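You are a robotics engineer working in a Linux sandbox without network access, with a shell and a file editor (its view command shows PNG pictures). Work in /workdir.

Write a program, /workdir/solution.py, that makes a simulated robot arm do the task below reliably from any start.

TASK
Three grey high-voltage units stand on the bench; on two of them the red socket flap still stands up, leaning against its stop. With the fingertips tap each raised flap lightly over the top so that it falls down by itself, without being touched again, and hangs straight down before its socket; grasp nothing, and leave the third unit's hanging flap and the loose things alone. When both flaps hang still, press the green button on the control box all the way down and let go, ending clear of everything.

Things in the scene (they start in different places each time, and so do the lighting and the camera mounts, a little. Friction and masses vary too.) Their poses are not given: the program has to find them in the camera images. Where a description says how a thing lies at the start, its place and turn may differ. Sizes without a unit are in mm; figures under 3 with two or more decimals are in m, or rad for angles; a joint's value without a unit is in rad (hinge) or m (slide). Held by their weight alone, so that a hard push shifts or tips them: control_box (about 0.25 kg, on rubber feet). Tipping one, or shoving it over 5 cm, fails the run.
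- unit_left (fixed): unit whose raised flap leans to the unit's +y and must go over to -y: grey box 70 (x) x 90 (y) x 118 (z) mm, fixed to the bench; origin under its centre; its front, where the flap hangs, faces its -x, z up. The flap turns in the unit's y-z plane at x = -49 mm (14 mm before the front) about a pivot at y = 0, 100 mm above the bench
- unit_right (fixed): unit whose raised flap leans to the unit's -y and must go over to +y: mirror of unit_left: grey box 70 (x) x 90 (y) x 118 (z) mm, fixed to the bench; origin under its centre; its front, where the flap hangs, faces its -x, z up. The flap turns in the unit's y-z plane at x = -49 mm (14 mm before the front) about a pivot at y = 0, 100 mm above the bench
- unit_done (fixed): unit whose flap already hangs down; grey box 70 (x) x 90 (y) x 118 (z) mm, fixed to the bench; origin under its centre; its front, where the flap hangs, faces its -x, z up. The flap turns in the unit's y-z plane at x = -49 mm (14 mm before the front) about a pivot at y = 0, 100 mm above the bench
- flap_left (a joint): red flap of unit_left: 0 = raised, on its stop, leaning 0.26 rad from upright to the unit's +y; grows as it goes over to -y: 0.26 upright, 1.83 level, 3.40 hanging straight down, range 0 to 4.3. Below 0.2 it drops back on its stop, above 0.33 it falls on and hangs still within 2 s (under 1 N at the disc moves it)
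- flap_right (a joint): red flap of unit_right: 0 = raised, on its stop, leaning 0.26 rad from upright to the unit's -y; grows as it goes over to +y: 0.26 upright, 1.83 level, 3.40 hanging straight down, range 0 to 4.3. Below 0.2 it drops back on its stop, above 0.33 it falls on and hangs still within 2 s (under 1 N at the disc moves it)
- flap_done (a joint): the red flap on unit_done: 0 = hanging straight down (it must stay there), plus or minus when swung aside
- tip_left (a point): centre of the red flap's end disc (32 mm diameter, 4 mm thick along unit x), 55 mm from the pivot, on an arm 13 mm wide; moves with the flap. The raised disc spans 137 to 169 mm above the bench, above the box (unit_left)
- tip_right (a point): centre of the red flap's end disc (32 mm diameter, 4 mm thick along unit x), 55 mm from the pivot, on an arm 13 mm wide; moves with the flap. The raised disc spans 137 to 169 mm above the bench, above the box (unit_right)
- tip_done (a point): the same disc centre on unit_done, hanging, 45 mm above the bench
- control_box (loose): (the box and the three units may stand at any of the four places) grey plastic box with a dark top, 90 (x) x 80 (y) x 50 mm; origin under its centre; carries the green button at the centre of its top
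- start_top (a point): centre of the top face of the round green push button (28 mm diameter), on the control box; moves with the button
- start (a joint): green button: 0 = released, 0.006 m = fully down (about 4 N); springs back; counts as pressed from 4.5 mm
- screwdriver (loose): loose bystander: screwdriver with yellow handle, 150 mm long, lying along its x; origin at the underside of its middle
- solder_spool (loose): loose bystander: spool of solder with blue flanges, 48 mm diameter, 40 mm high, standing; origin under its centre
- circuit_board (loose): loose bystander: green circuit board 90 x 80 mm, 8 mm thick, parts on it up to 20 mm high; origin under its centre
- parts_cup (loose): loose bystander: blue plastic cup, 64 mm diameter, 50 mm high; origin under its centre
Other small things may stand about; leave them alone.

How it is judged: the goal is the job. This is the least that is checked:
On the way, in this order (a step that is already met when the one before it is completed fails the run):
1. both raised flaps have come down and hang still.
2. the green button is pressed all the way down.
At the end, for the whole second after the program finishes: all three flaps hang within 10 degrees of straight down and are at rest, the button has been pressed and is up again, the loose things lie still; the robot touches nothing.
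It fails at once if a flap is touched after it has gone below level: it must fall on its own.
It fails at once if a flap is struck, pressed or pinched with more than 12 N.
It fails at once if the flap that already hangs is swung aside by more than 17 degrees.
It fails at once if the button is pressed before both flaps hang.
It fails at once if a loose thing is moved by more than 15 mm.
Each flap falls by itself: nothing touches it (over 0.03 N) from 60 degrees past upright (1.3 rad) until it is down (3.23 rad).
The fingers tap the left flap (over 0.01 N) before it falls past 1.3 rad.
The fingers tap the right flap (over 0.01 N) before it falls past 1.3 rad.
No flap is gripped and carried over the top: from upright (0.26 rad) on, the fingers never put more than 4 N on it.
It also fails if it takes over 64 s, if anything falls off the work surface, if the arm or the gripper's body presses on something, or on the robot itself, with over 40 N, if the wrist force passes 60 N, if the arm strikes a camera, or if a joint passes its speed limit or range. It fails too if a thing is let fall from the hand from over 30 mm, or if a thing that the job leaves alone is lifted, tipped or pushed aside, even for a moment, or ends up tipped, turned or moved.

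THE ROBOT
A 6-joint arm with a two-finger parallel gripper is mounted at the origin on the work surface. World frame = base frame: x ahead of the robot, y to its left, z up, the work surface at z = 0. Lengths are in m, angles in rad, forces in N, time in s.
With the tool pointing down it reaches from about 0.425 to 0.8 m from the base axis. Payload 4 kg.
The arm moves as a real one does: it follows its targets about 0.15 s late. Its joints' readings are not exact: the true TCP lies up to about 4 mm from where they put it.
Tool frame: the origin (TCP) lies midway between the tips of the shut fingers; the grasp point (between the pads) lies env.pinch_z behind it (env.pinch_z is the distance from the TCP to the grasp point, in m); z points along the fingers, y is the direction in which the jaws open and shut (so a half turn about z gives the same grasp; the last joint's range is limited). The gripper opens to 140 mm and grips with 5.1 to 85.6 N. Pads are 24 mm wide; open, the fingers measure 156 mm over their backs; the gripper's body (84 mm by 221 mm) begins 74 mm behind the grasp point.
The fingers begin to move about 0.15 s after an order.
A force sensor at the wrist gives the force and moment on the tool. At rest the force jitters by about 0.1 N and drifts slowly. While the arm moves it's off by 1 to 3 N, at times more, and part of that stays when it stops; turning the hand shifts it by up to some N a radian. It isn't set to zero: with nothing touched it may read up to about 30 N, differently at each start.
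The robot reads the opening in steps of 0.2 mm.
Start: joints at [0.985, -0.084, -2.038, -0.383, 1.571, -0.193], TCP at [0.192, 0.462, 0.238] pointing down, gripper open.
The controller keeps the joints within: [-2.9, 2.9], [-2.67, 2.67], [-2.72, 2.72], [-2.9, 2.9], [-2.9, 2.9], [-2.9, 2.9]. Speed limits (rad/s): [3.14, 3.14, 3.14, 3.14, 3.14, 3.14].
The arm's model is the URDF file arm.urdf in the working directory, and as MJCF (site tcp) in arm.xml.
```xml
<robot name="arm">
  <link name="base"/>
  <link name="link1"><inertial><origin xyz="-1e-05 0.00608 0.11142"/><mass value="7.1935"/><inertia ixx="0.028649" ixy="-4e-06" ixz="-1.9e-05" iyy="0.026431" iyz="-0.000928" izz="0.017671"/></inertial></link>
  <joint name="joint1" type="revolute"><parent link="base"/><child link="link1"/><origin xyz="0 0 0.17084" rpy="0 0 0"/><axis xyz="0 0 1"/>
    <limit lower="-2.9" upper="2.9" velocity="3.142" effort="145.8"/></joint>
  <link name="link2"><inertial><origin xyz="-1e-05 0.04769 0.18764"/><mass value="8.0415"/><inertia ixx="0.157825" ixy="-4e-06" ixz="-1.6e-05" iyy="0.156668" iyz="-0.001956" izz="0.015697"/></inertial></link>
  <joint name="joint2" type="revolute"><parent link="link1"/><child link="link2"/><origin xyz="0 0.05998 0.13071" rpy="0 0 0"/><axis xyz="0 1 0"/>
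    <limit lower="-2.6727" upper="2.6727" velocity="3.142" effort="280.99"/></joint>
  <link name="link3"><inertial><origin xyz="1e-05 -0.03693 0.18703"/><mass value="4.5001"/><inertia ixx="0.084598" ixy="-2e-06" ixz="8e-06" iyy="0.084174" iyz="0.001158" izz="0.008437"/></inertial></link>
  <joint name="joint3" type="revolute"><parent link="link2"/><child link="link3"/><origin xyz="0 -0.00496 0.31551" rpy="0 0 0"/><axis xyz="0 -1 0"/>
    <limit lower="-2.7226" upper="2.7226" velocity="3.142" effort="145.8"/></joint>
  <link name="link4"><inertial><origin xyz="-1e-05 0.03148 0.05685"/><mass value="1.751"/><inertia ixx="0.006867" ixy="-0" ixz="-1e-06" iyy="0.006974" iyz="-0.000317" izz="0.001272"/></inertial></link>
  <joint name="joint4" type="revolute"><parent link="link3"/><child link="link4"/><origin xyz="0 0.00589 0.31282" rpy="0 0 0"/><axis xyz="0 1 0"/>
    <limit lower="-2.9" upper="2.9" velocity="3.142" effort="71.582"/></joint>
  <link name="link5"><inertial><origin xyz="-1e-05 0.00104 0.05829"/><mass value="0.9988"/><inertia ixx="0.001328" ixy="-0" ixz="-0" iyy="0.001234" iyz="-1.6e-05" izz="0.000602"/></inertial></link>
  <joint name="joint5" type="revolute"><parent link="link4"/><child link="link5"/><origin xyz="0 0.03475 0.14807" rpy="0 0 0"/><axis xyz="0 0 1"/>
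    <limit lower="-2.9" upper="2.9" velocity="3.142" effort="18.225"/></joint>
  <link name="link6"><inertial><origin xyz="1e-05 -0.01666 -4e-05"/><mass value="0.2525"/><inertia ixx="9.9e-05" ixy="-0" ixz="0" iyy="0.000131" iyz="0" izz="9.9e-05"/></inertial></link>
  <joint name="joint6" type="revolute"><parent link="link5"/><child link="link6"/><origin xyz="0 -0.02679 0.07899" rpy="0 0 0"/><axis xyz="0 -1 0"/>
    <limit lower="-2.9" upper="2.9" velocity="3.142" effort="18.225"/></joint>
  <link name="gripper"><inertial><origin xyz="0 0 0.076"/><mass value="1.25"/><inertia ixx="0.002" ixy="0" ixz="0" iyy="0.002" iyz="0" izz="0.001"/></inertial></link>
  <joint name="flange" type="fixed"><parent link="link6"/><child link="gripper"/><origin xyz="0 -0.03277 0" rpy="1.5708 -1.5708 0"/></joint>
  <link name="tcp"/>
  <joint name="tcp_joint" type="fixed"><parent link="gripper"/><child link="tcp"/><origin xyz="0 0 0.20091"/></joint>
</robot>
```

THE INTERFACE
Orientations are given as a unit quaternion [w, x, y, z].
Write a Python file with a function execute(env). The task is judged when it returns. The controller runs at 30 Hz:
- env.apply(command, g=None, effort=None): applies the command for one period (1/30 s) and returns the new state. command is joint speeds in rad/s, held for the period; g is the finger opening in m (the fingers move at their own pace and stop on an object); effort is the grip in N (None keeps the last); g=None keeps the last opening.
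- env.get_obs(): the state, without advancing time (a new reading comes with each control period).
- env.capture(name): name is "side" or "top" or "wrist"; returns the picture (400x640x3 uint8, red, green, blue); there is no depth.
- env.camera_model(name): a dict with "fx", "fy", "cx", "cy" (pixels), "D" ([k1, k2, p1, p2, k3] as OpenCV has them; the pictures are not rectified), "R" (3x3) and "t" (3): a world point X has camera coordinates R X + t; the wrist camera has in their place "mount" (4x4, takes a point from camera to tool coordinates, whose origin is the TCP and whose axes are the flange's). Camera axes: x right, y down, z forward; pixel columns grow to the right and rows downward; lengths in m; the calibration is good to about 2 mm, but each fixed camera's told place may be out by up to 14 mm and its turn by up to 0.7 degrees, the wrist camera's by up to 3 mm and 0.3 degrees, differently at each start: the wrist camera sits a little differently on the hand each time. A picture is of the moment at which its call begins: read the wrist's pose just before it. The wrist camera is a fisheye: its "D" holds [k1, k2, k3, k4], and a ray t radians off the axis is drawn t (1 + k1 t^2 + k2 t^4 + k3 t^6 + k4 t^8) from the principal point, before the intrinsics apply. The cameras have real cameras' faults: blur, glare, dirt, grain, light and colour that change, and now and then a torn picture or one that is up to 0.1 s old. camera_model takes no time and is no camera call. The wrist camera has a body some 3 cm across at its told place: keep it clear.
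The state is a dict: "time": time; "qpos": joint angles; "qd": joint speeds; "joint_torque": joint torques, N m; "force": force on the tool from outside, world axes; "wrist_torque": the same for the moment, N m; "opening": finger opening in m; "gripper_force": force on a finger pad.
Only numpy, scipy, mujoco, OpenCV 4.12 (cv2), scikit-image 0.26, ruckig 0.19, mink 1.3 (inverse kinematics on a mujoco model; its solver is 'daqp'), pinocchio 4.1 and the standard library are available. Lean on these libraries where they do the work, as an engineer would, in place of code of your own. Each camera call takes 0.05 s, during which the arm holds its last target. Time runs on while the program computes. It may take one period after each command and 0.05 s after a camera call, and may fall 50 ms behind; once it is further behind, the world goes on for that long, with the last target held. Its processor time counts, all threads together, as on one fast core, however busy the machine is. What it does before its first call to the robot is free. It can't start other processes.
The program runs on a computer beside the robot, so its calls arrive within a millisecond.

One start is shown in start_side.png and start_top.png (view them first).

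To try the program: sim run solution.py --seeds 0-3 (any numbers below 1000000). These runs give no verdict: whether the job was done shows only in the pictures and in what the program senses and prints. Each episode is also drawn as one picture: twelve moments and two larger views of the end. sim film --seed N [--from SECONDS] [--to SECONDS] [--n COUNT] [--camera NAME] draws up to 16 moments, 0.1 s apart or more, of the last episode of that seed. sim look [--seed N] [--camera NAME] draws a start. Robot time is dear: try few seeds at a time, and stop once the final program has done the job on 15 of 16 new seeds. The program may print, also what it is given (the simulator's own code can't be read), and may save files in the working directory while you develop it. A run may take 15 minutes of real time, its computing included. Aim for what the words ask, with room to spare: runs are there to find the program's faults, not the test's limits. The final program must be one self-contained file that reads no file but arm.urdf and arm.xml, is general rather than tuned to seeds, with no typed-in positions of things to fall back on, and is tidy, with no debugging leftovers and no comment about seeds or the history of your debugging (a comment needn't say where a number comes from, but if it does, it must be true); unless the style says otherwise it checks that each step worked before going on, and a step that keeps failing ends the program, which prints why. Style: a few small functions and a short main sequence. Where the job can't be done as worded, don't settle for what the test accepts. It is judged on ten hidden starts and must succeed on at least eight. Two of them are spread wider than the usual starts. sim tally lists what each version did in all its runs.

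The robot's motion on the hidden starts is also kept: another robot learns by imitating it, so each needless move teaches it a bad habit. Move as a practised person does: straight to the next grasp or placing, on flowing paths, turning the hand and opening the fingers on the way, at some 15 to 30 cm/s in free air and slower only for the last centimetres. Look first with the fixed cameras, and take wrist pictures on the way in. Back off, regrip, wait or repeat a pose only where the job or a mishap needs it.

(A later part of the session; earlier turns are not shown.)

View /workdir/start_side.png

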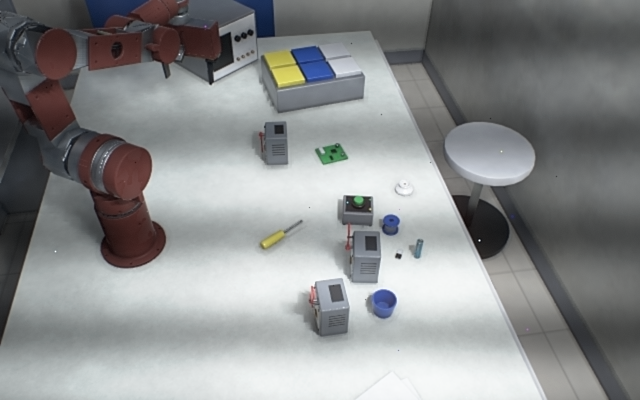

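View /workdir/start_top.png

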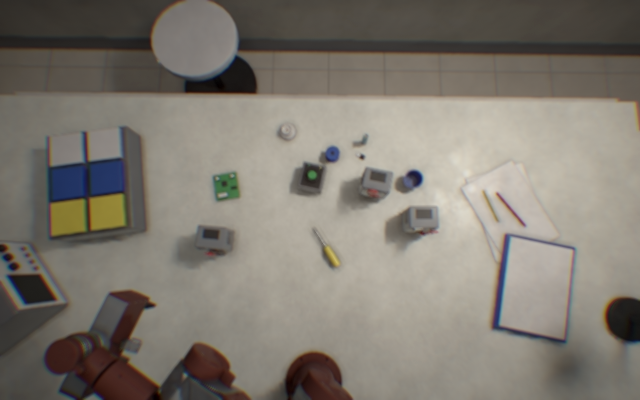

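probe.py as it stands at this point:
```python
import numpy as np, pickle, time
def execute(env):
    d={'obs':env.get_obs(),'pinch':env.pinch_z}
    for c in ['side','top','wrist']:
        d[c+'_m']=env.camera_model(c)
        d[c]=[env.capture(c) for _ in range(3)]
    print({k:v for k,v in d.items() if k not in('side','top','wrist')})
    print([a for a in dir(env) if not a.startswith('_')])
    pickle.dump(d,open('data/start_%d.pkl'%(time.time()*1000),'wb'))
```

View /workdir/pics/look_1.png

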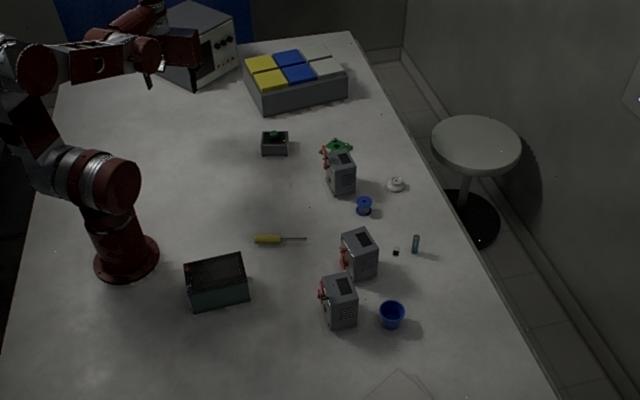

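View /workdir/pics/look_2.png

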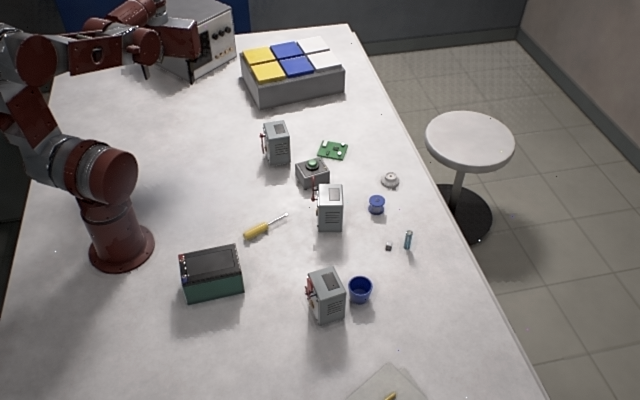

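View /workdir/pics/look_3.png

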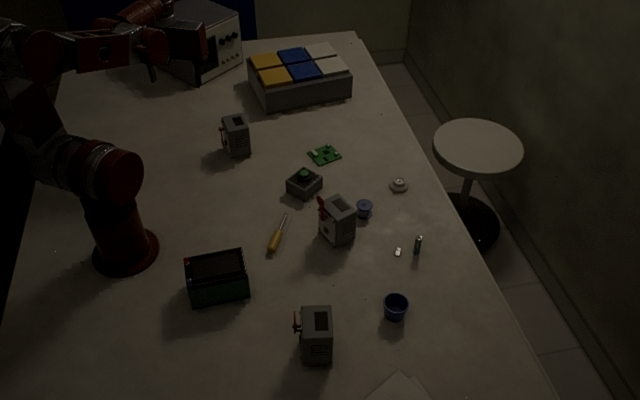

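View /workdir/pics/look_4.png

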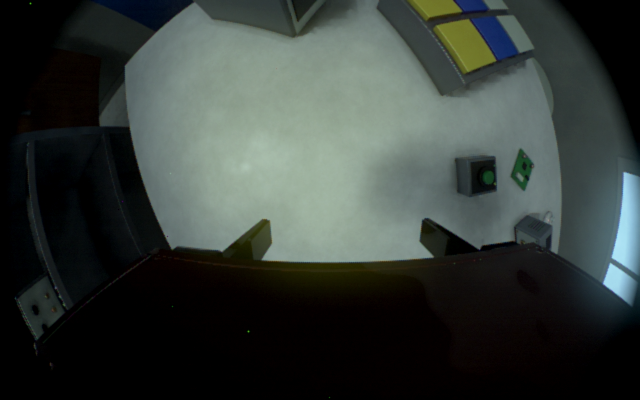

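```bash
cd /workdir; sed -i '/print(/d' probe.py; rm data/*; for s in $(seq 0 23); do sim run probe.py --seeds $s >/dev/null; mv data/start_*.pkl data/s$s.pkl; done
cat > zoom.py <<'E'
import pickle,cv2,numpy as np,sys
rows=[]
for s in map(int,sys.argv[1:]):
    d=pickle.load(open(f'data/s{s}.pkl','rb'))
    a=np.mean(d['side'],0)[90:390,200:450]; b=np.mean(d['top'],0)[130:280,160:480]
    a=cv2.resize(np.rot90(a),None,fx=2.4,fy=2.4,interpolation=cv2.INTER_CUBIC); b=cv2.resize(b,None,fx=4,fy=4,interpolation=cv2.INTER_CUBIC)
    rows.append(np.hstack([a*190/np.median(a),b*190/np.median(b)]))
cv2.imwrite('pics/z.png',np.vstack(rows).clip(0,255).astype('uint8')[...,::-1])
E
python3 zoom.py 0 3
```

View /workdir/pics/z.png

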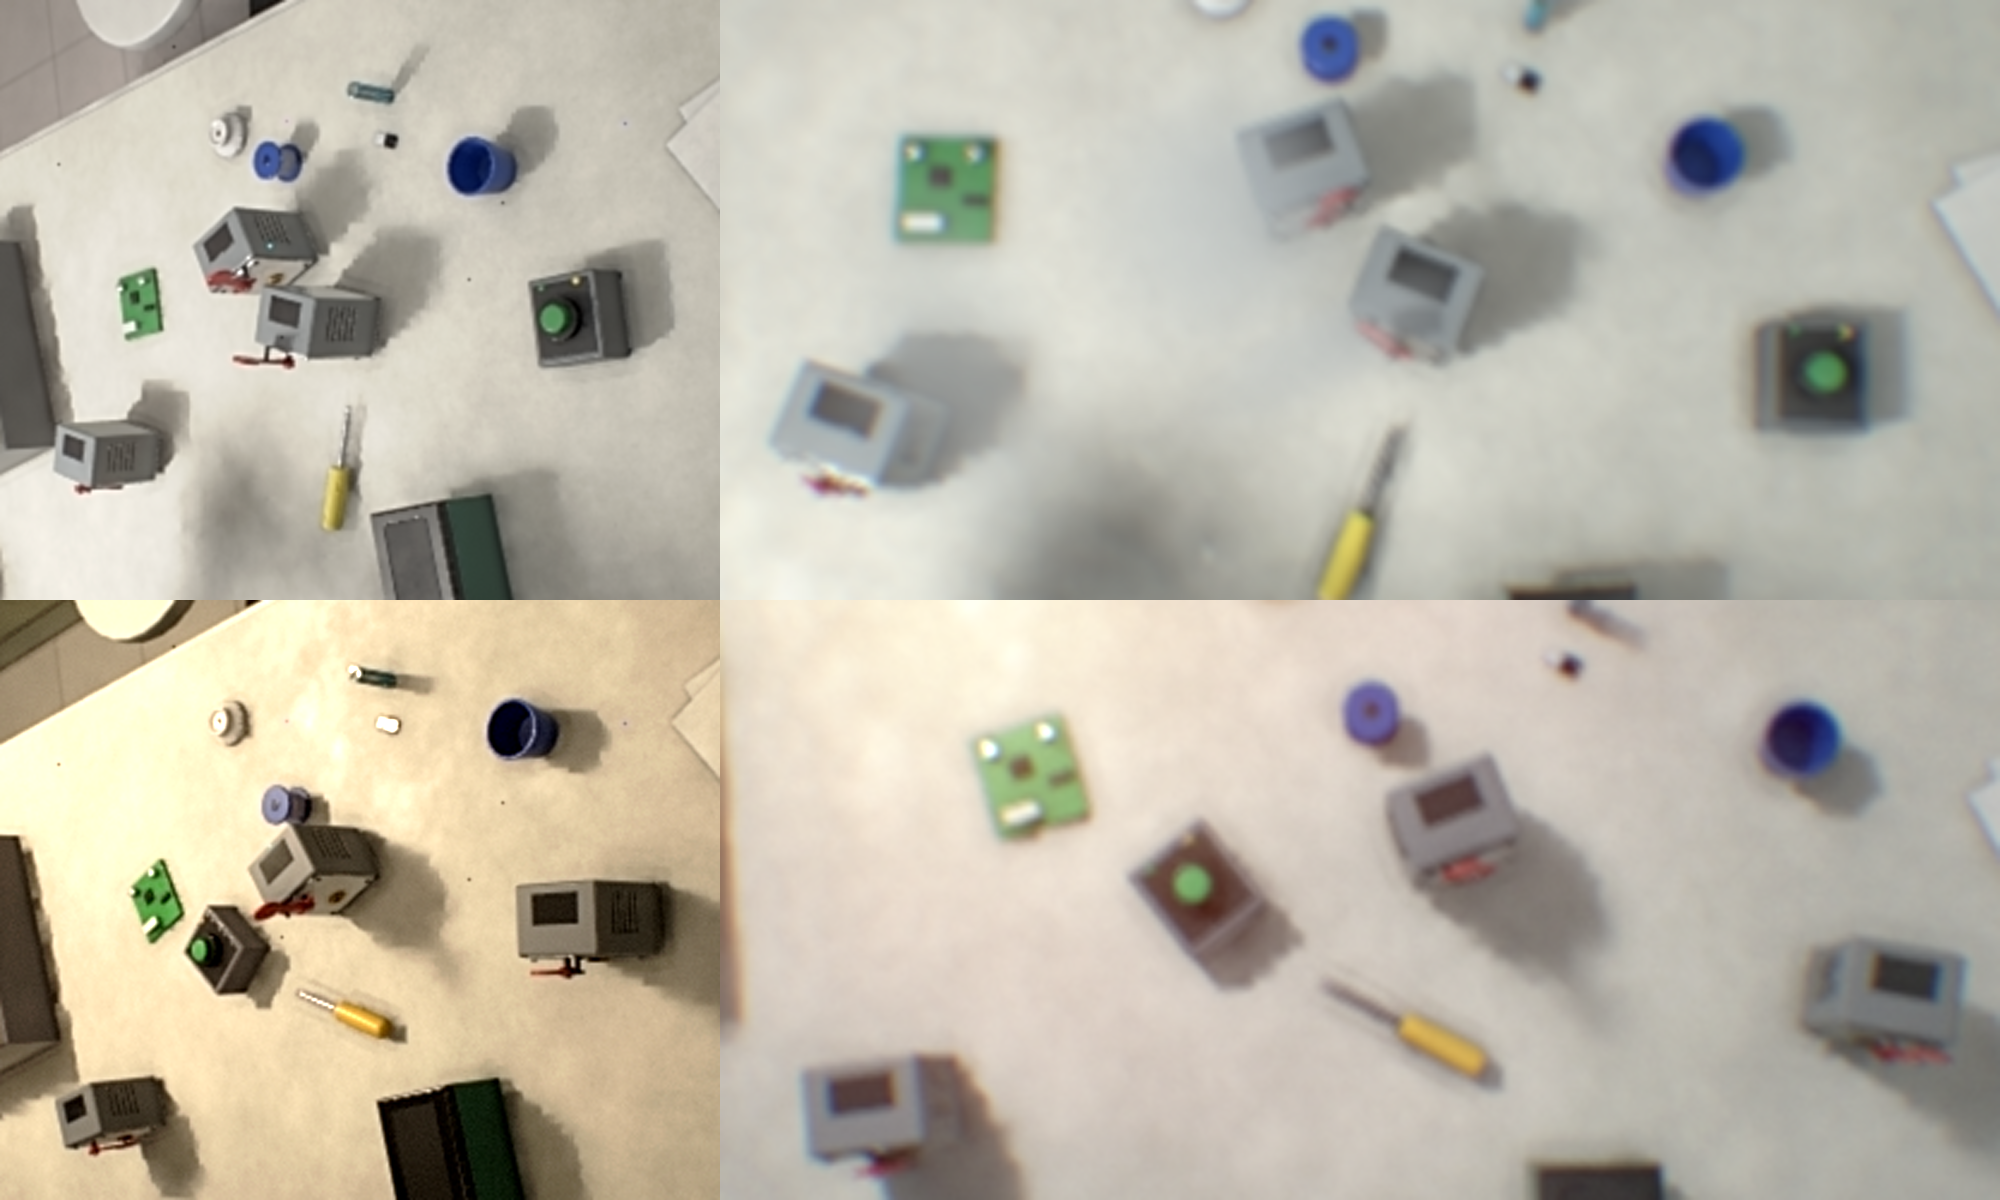

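```bash
cd /workdir; cat > rect.py <<'E'
import pickle,cv2,numpy as np,sys
def rect(img,m,z,res=0.002):
    xs=np.arange(0.82,0.30,-res); ys=np.arange(0.5,-0.5,-res)
    X,Y=np.meshgrid(xs,ys,indexing='ij'); P=np.stack([X,Y,0*X+z],-1)@m['R'].T+m['t']
    return cv2.remap(img.astype('f4'),(P[...,0]/P[...,2]*m['fx']+m['cx']).astype('f4'),(P[...,1]/P[...,2]*m['fy']+m['cy']).astype('f4'),cv2.INTER_CUBIC)
for cam in ['top','side']:
  T=[]
  for s in range(24):
    d=pickle.load(open(f'data/s{s}.pkl','rb'))
    r=rect(np.median(d[cam],0),d[cam+'_m'],.118); print(s,np.median(r,(0,1)),d[cam+'_m']['D'],d[cam+'_m']['fx']); r=(r*190/np.median(r,(0,1))).clip(0,255).astype('uint8'); cv2.putText(r,str(s),(5,20),0,.7,(255,0,0),2);T.append(r)
  cv2.imwrite(f'pics/r_{cam}.png',np.vstack([np.hstack(T[i:i+4]) for i in range(0,24,4)])[...,::-1])
E
python3 rect.py
```

View /workdir/pics/r_top.png

View /workdir/pics/r_side.png

```text
0 [170.1741  171.75598 163.68723] [0. 0. 0. 0. 0.] 387.2
1 [169.07956 175.22885 180.9578 ] [0. 0. 0. 0. 0.] 387.2
2 [152.49448 152.4869  146.89037] [0. 0. 0. 0. 0.] 387.2
3 [174.29877 167.92072 159.94815] [0. 0. 0. 0. 0.] 387.2
4 [179.75415 170.87155 165.93558] [0. 0. 0. 0. 0.] 387.2
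5 [199.68839 209.62787 217.04788] [0. 0. 0. 0. 0.] 387.2
6 [163.87442 164.14182 164.58765] [0. 0. 0. 0. 0.] 387.2
7 [172.31726 169.91196 160.21509] [0. 0. 0. 0. 0.] 387.2
8 [119.06752  115.11656  106.941574] [0. 0. 0. 0. 0.] 387.2
9 [238.97897 238.78769 232.16661] [0. 0. 0. 0. 0.] 387.2
10 [176.33664 176.02547 173.14124] [0. 0. 0. 0. 0.] 387.2
11 [246.94162 247.17055 244.5847 ] [0. 0. 0. 0. 0.] 387.2
12 [172.57454 174.84018 169.19315] [0. 0. 0. 0. 0.] 387.2
13 [153.2519  154.65735 152.40942] [0. 0. 0. 0. 0.] 387.2
14 [173.40121 175.56148 174.67181] [0. 0. 0. 0. 0.] 387.2
15 [169.94907 169.35944 165.0263 ] [0. 0. 0. 0. 0.] 387.2
16 [172.37268 171.88675 162.45749] [0. 0. 0. 0. 0.] 387.2
17 [181.71225 181.98569 180.94173] [0. 0. 0. 0. 0.] 387.2
18 [244.17564 240.85272 235.86206] [0. 0. 0. 0. 0.] 387.2
19 [157.34174 148.34654 146.19032] [0. 0. 0. 0. 0.] 387.2
20 [160.77376 172.15637 173.31357] [0. 0. 0. 0. 0.] 387.2
21 [175.50015 174.74509 164.50237] [0. 0. 0. 0. 0.] 387.2
22 [168.5846  168.19135 161.61862] [0. 0. 0. 0. 0.] 387.2
23 [162.12201 155.9566  145.42981] [0. 0. 0. 0. 0.] 387.2
0 [203.19225 197.92566 185.14653] [0. 0. 0. 0. 0.] 539.6
1 [90.6231  90.02527 86.77728] [0. 0. 0. 0. 0.] 539.6
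2 [211.65105 206.41496 205.53207] [0. 0. 0. 0. 0.] 539.6
3 [70.0934   63.281227 51.023308] [0. 0. 0. 0. 0.] 539.6
4 [49.376816 40.454624 32.90421 ] [0. 0. 0. 0. 0.] 539.6
5 [252.      251.0256  249.43985] [0. 0. 0. 0. 0.] 539.6
6 [219.3269  214.46097 207.82675] [0. 0. 0. 0. 0.] 539.6
7 [240.90765 241.86134 230.     ] [0. 0. 0. 0. 0.] 539.6
8 [211.89153 210.99069 197.49574] [0. 0. 0. 0. 0.] 539.6
9 [181.25082 174.56839 162.86554] [0. 0. 0. 0. 0.] 539.6
10 [41.9071   40.834595 37.589325] [0. 0. 0. 0. 0.] 539.6
11 [145.68414  137.86894  127.819214] [0. 0. 0. 0. 0.] 539.6
12 [112.84386  120.362366 111.84302 ] [0. 0. 0. 0. 0.] 539.6
13 [47.71927  47.02173  44.780685] [0. 0. 0. 0. 0.] 539.6
14 [249.27972 248.19818 246.34848] [0. 0. 0. 0. 0.] 539.6
15 [158.36098 155.12318 149.3144 ] [0. 0. 0. 0. 0.] 539.6
16 [215.2694  208.29703 197.40642] [0. 0. 0. 0. 0.] 539.6
17 [200.4354  186.46812 176.71552] [0. 0. 0. 0. 0.] 539.6
18 [248.17468 243.80707 236.19077] [0. 0. 0. 0. 0.] 539.6
19 [197.25171 180.96529 179.66286] [0. 0. 0. 0. 0.] 539.6
20 [70.75308  70.13347  63.525913] [0. 0. 0. 0. 0.] 539.6
21 [202.45909 197.15628 180.41046] [0. 0. 0. 0. 0.] 539.6
22 [187.99278 184.90503 178.10358] [0. 0. 0. 0. 0.] 539.6
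23 [223.46904 218.48755 213.63991] [0. 0. 0. 0. 0.] 539.6
```

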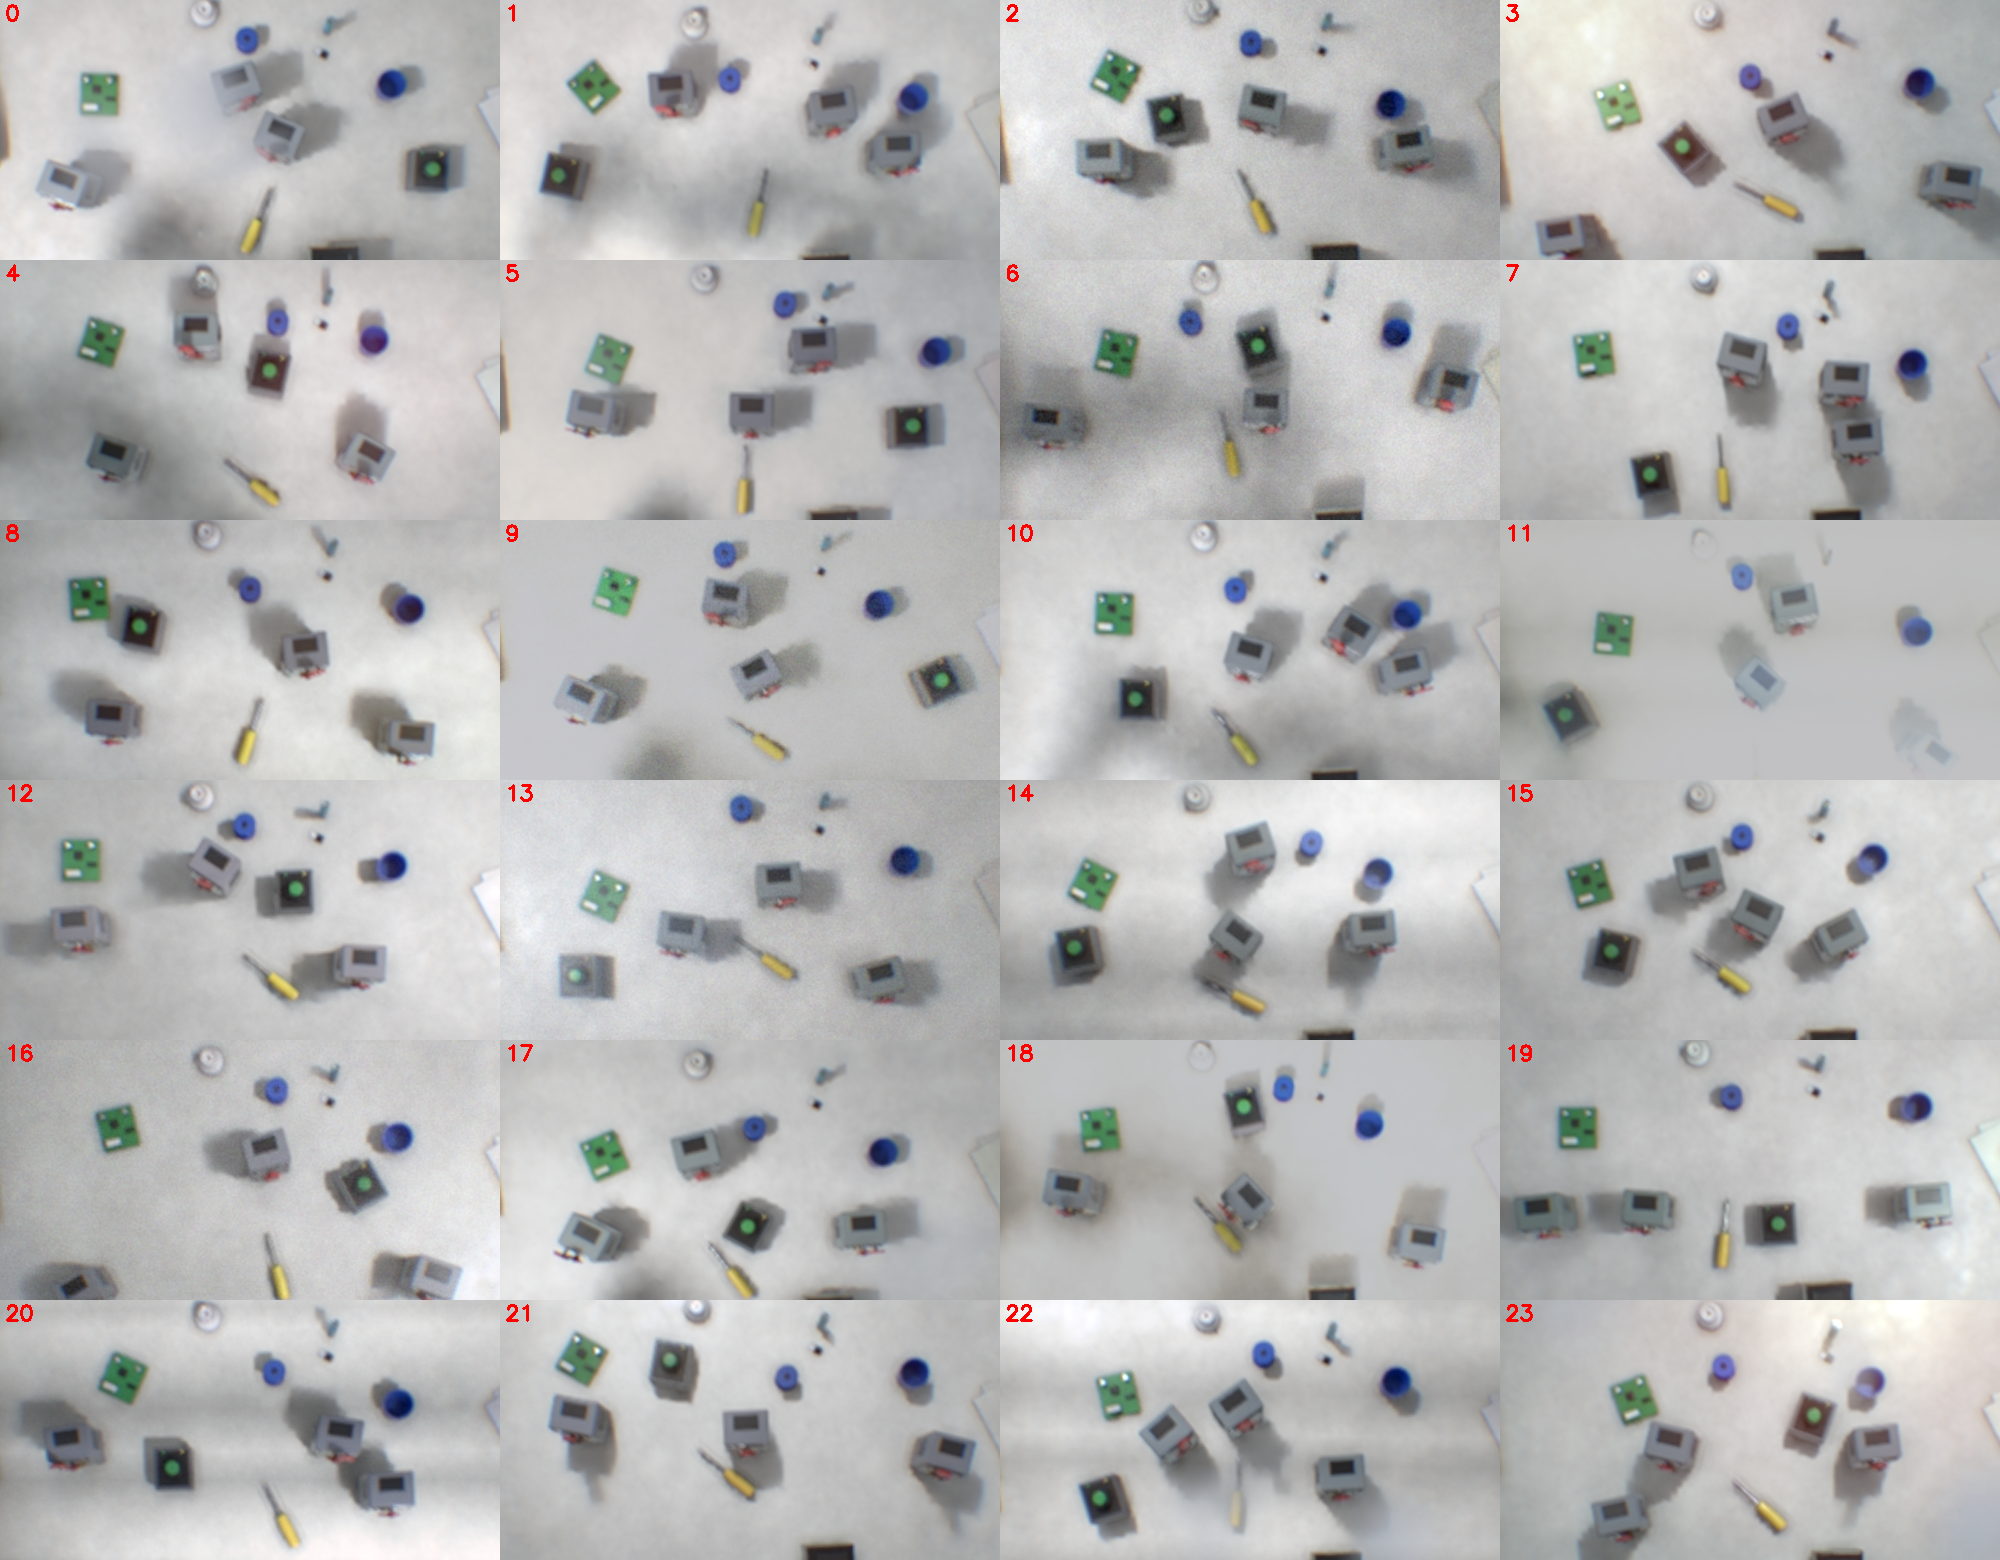

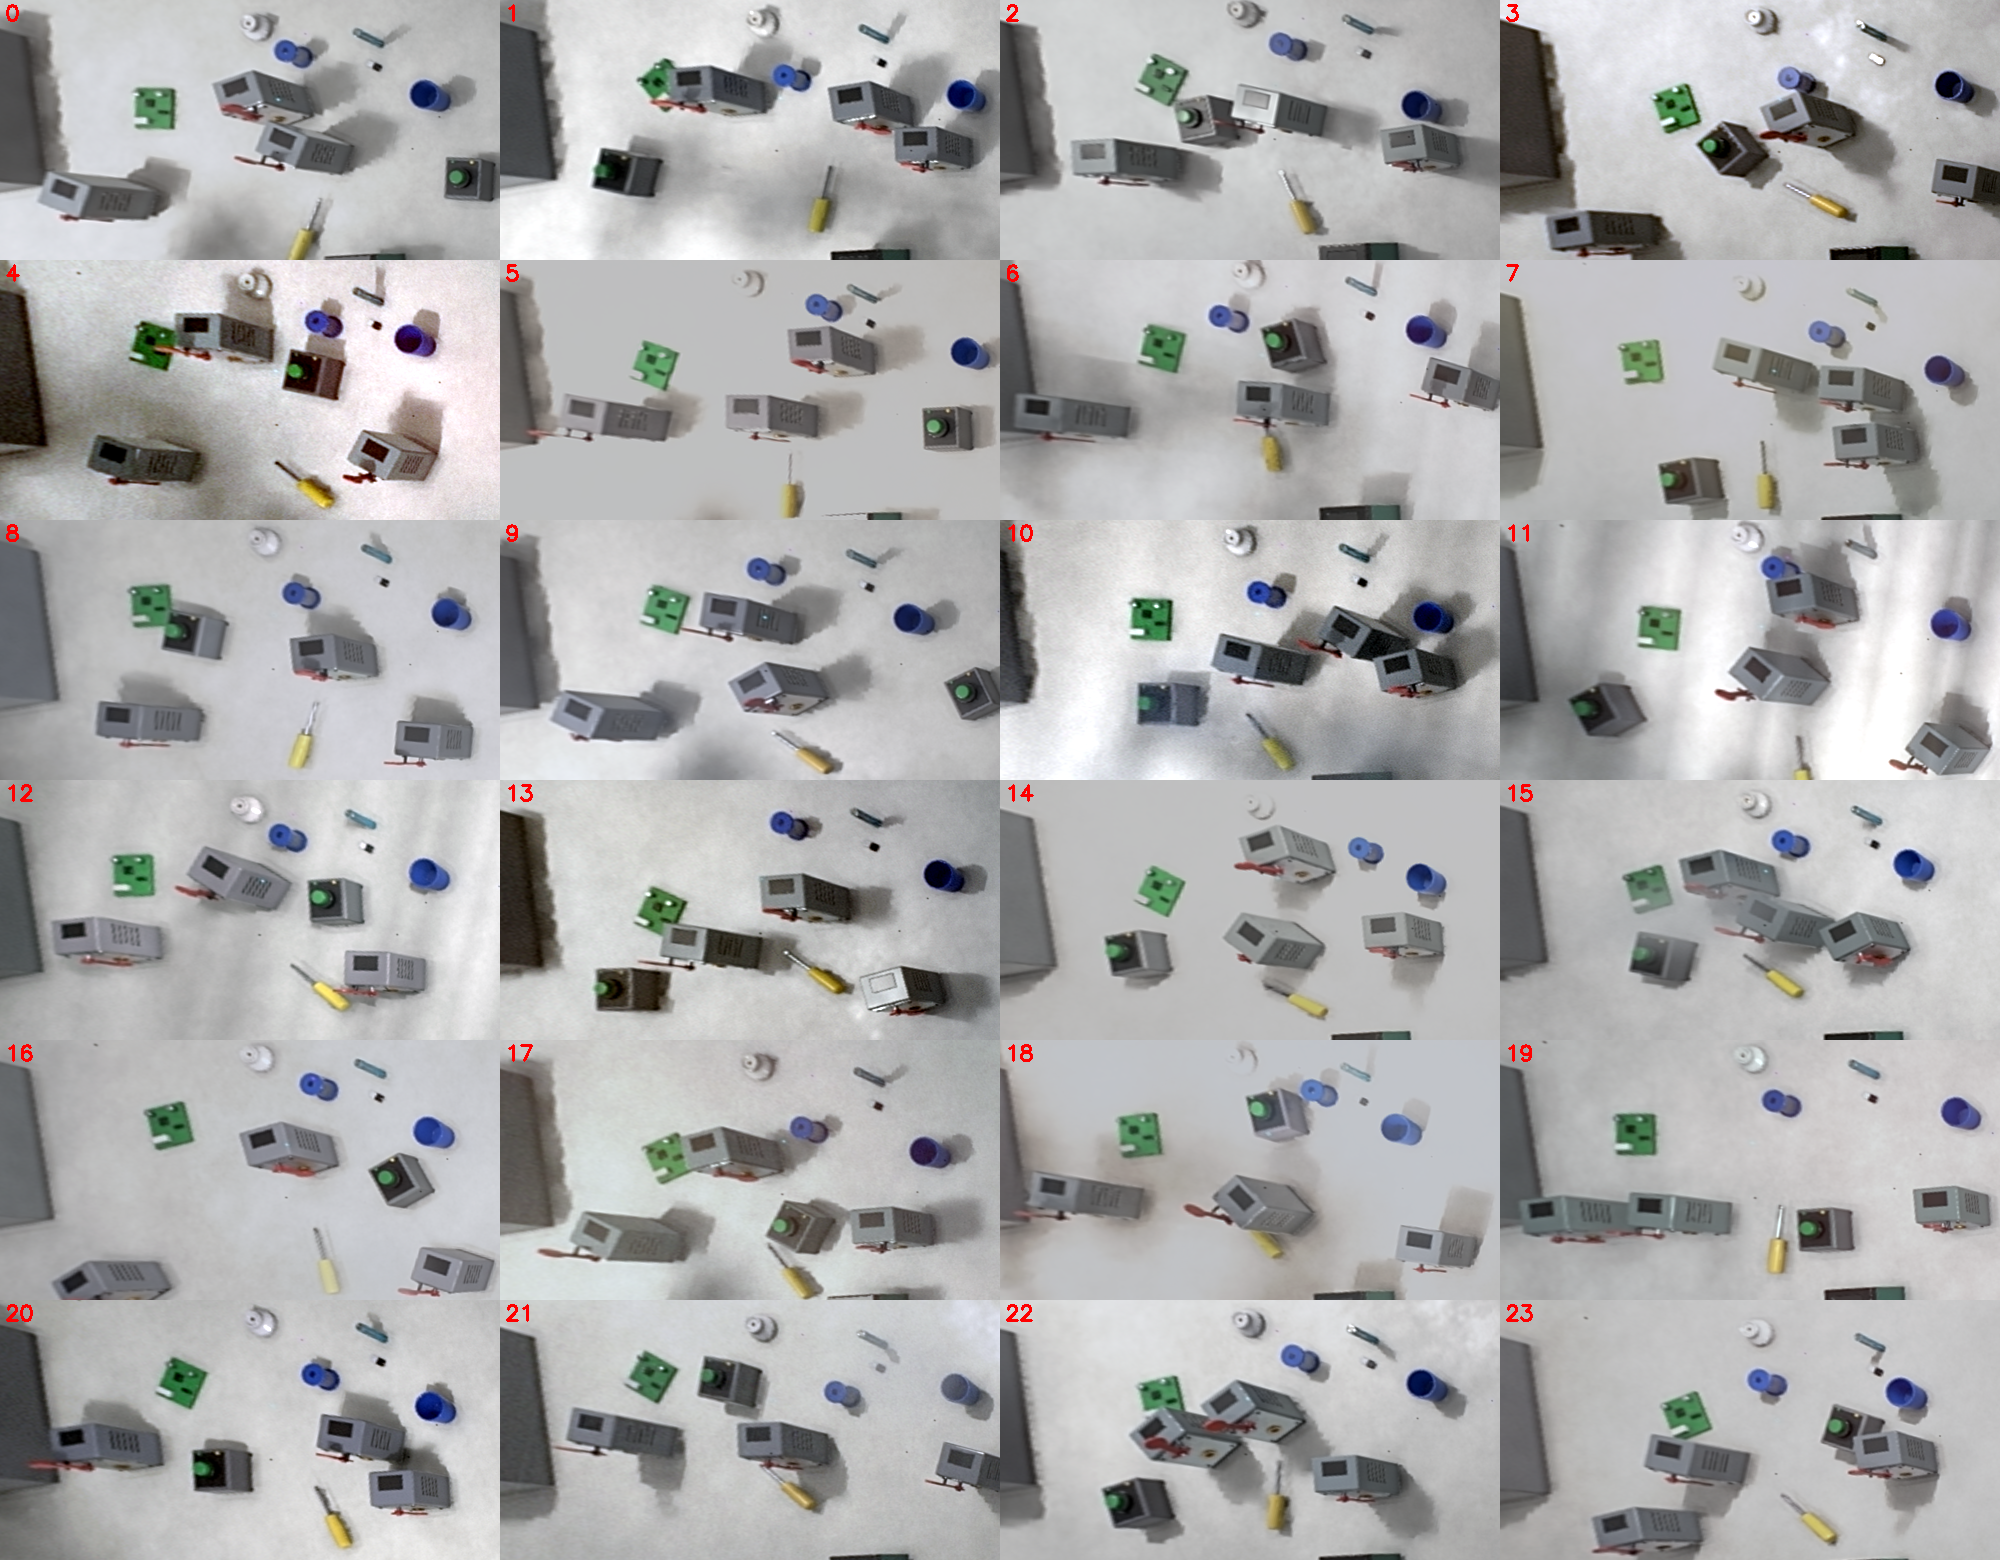

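```bash
cd /workdir; cat > p1.py <<'E'
import pickle,cv2,numpy as np,sys,time
from scipy import ndimage as ni
cv2.setNumThreads(1)
def proj(m,P):
    P=P@m['R'].T+m['t']; return np.stack([P[...,0]/P[...,2]*m['fx']+m['cx'],P[...,1]/P[...,2]*m['fy']+m['cy']],-1).astype('f4')
res=.003
xs=np.arange(.15,.9,res); ys=np.arange(-.65,.65,res)
X,Y=np.meshgrid(xs,ys,indexing='ij')
def rect(img,m,z): return cv2.remap(img.astype('f4'),proj(m,np.stack([X,Y,0*X+z],-1)),None,cv2.INTER_LINEAR,borderMode=cv2.BORDER_REPLICATE)
def edges(g,floor):
    g=cv2.GaussianBlur(g,(0,0),.7)
    z=cv2.Sobel(g,-1,1,0)/8+1j*cv2.Sobel(g,-1,0,1)/8
    if floor is None: floor=4*np.median(abs(z))+.3
    z=z*z/(abs(z)**2+floor**2); return np.dstack([z.real,z.imag]).astype('f4')
def tmpl(yaw):
    a=np.arange(-21,22)*res; U,V=np.meshgrid(a,a,indexing='ij'); c,s=np.cos(yaw),np.sin(yaw); x,y=c*U+s*V,-s*U+c*V
    box=lambda cx,hx,hy:np.clip(.5-np.maximum(abs(x-cx)-hx,abs(y)-hy)/res,0,1)
    t=edges((box(0,.035,.045)+box(.01,.015,.025)).astype('f4'),.25); return t/np.linalg.norm(t,axis=2).sum()
yaws=np.radians(np.arange(-60,61,7.5)); T=[tmpl(y) for y in yaws]
out=[];avg=[];poses={}
for s in range(24):
    d=pickle.load(open(f'data/s{s}.pkl','rb')); t0=time.time(); S={}
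    for cam in ['side','top']:
        r=rect(d[cam][0],d[cam+'_m'],.118); e=edges(r.mean(2),None); e=np.pad(e,((21,21),(21,21),(0,0)))
        S[cam]=np.array([cv2.matchTemplate(e,t,cv2.TM_CCORR) for t in T])
    tot=S['top']+ni.maximum_filter(S['side'],(1,19,19)); im=(r*190/np.median(r)).clip(0,255).astype('uint8'); txt=''
    for k in range(5):
        a,i,j=np.unravel_index(tot.argmax(),tot.shape); w=S['side'][a,max(i-9,0):i+10,max(j-9,0):j+10]; o=np.array(np.unravel_index(w.argmax(),w.shape))-9
        txt+=' | %.2f %.2f (%3d %3d)'%(S['top'][a,i,j],w.max(),*o*3)
        tot[:,np.hypot(X-xs[i],Y-ys[j])<.07]=0
        cv2.circle(im,(int(j),int(i)),2,(255,0,0) if k<3 else (0,0,255),-1); cv2.line(im,(int(j),int(i)),(int(j+20*np.sin(yaws[a])),int(i+20*np.cos(yaws[a]))),(255,0,0) if k<3 else (0,0,255))
        if k<3: poses.setdefault(s,[]).append(np.round([xs[i],ys[j],yaws[a]],3).tolist())
    print(s,txt,round(time.time()-t0,2)); out.append(im[::-1,::-1])
print(poses[0],poses[3])
cv2.imwrite('pics/z.png',np.vstack([np.hstack(out[i:i+4]) for i in range(0,24,4)])[...,::-1])
import mujoco
m=mujoco.MjModel.from_xml_path('arm.xml');dd=mujoco.MjData(m);dd.qpos[:]=d['obs']['qpos'];mujoco.mj_kinematics(m,dd);print(dd.site_xpos,dd.site_xmat.reshape(3,3))
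E
python3 p1.py
```

View /workdir/pics/z.png

```text
0  | 0.67 0.72 (-21  -3) | 0.52 0.61 (-21  -6) | 0.50 0.61 (-18  -6) | 0.44 0.42 (-21 -24) | 0.39 0.29 (  0 -24) 0.45
1  | 0.34 0.66 ( 12 -27) | 0.36 0.53 (  9 -27) | 0.32 0.49 (  9 -27) | 0.51 0.11 ( 24 -18) | 0.06 0.55 (-27  27) 0.44
2  | 0.69 0.75 ( -3   9) | 0.64 0.65 (  0  12) | 0.44 0.69 (  3  12) | 0.43 0.45 ( -3 -15) | 0.27 0.52 ( 21  12) 0.43
3  | 0.74 0.65 (  9 -18) | 0.63 0.67 (  3   6) | 0.65 0.64 (  3  -3) | 0.43 0.38 (  0 -24) | 0.58 0.14 (-27 -12) 0.44
4  | 0.61 0.47 ( -6   0) | 0.49 0.58 (  3  -6) | 0.47 0.53 (  0  -3) | 0.47 0.14 ( -9  15) | 0.44 0.06 (  3 -27) 0.43
5  | 0.64 0.80 (  0  12) | 0.62 0.69 ( -6  18) | 0.56 0.72 (  3   9) | 0.41 0.51 (-12  -6) | 0.37 0.50 (-24  18) 0.42
6  | 0.46 0.71 ( 12  15) | 0.41 0.64 ( 15  12) | 0.40 0.64 ( 21  15) | 0.41 0.41 (  9  -6) | 0.39 0.39 (  6 -27) 0.43
7  | 0.76 0.81 ( -9  12) | 0.68 0.73 ( -9   9) | 0.53 0.78 ( -9   9) | 0.46 0.41 (-15 -15) | 0.47 0.36 (-12 -27) 0.42
8  | 0.63 0.67 ( -6  -9) | 0.57 0.71 ( -6 -21) | 0.56 0.69 ( -6 -12) | 0.51 0.21 (-27   6) | 0.27 0.30 ( -6 -24) 0.43
9  | 0.64 0.69 (-27   3) | 0.55 0.72 (-27   6) | 0.61 0.61 (-27   6) | 0.46 0.31 (-27 -27) | 0.29 0.27 ( 27   6) 0.44
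10  | 0.52 0.70 ( -6  24) | 0.49 0.51 ( -3  21) | 0.36 0.62 (  0  18) | 0.53 0.24 ( -6 -15) | 0.45 0.28 ( -6   0) 0.44
11  | 0.67 0.46 ( 15   9) | 0.51 0.58 ( 18   9) | 0.30 0.55 ( 15   6) | 0.52 0.28 ( 12 -27) | 0.33 0.30 (-18 -27) 0.43
12  | 0.69 0.67 ( -9  -6) | 0.65 0.60 (-18   0) | 0.52 0.63 (-24   0) | 0.48 0.18 (  3  12) | 0.41 0.17 ( 24 -18) 0.43
13  | 0.58 0.65 (-24  -9) | 0.56 0.58 (-21  -6) | 0.50 0.49 (-18  -3) | 0.26 0.47 (-24 -27) | 0.47 0.17 (-27  21) 0.41
14  | 0.62 0.79 ( -3 -21) | 0.70 0.67 ( -3 -27) | 0.64 0.70 ( -3 -24) | 0.46 0.26 ( -6 -27) | 0.48 0.17 (-15  -6) 0.43
15  | 0.70 0.71 ( -9 -12) | 0.68 0.65 ( -6  -6) | 0.72 0.40 ( -6  -9) | 0.47 0.39 ( -9 -24) | 0.42 0.28 (-27 -18) 0.43
16  | 0.61 0.80 ( 15   3) | 0.64 0.66 ( 15   0) | 0.36 0.67 ( 12  -3) | 0.51 0.19 (-15   6) | 0.12 0.55 ( -3  15) 0.44
17  | 0.69 0.59 (  6 -21) | 0.62 0.58 (  3 -21) | 0.50 0.58 (  6 -18) | 0.59 0.13 ( 27 -18) | 0.23 0.41 ( -9 -27) 0.43
18  | 0.61 0.74 ( -3  27) | 0.61 0.73 ( -6   6) | 0.54 0.63 ( -6  18) | 0.50 0.44 ( -9 -12) | 0.48 0.40 ( -9 -27) 0.43
19  | 0.68 0.74 ( -9 -15) | 0.58 0.66 ( -6 -12) | 0.54 0.59 ( -6 -12) | 0.55 0.17 (  6  18) | 0.38 0.31 (-15 -27) 0.43
20  | 0.58 0.67 (  0   3) | 0.47 0.69 (  0   0) | 0.37 0.54 ( -3 -12) | 0.44 0.14 (-24  -3) | 0.45 0.10 (-12 -27) 0.44
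21  | 0.72 0.66 (-24 -27) | 0.67 0.67 (-24 -27) | 0.66 0.62 (-21 -18) | 0.36 0.36 (-24  27) | -0.04 0.69 ( 27  15) 0.42
22  | 0.65 0.71 ( -3  15) | 0.69 0.67 ( -3  18) | 0.66 0.69 ( -3  18) | 0.56 0.38 (-12 -27) | 0.44 0.37 ( -9  -9) 0.42
23  | 0.69 0.72 (-27   0) | 0.72 0.67 (-15   0) | 0.62 0.76 (-27   0) | 0.49 0.45 (-18 -27) | 0.44 0.23 (-24 -27) 0.43
[[0.453, 0.379, -0.393], [0.657, 0.031, 0.262], [0.552, -0.056, -0.393]] [[0.351, 0.382, 0.131], [0.459, -0.413, -0.131], [0.591, -0.065, 0.393]]
[[0.19112829 0.46069414 0.23737052]] [[ 3.83672884e-01  9.23465143e-01 -2.69227077e-03]
 [ 9.23456998e-01 -3.83681144e-01 -3.99406275e-03]
 [-4.72135126e-03 -9.53782710e-04 -9.99988400e-01]]
```

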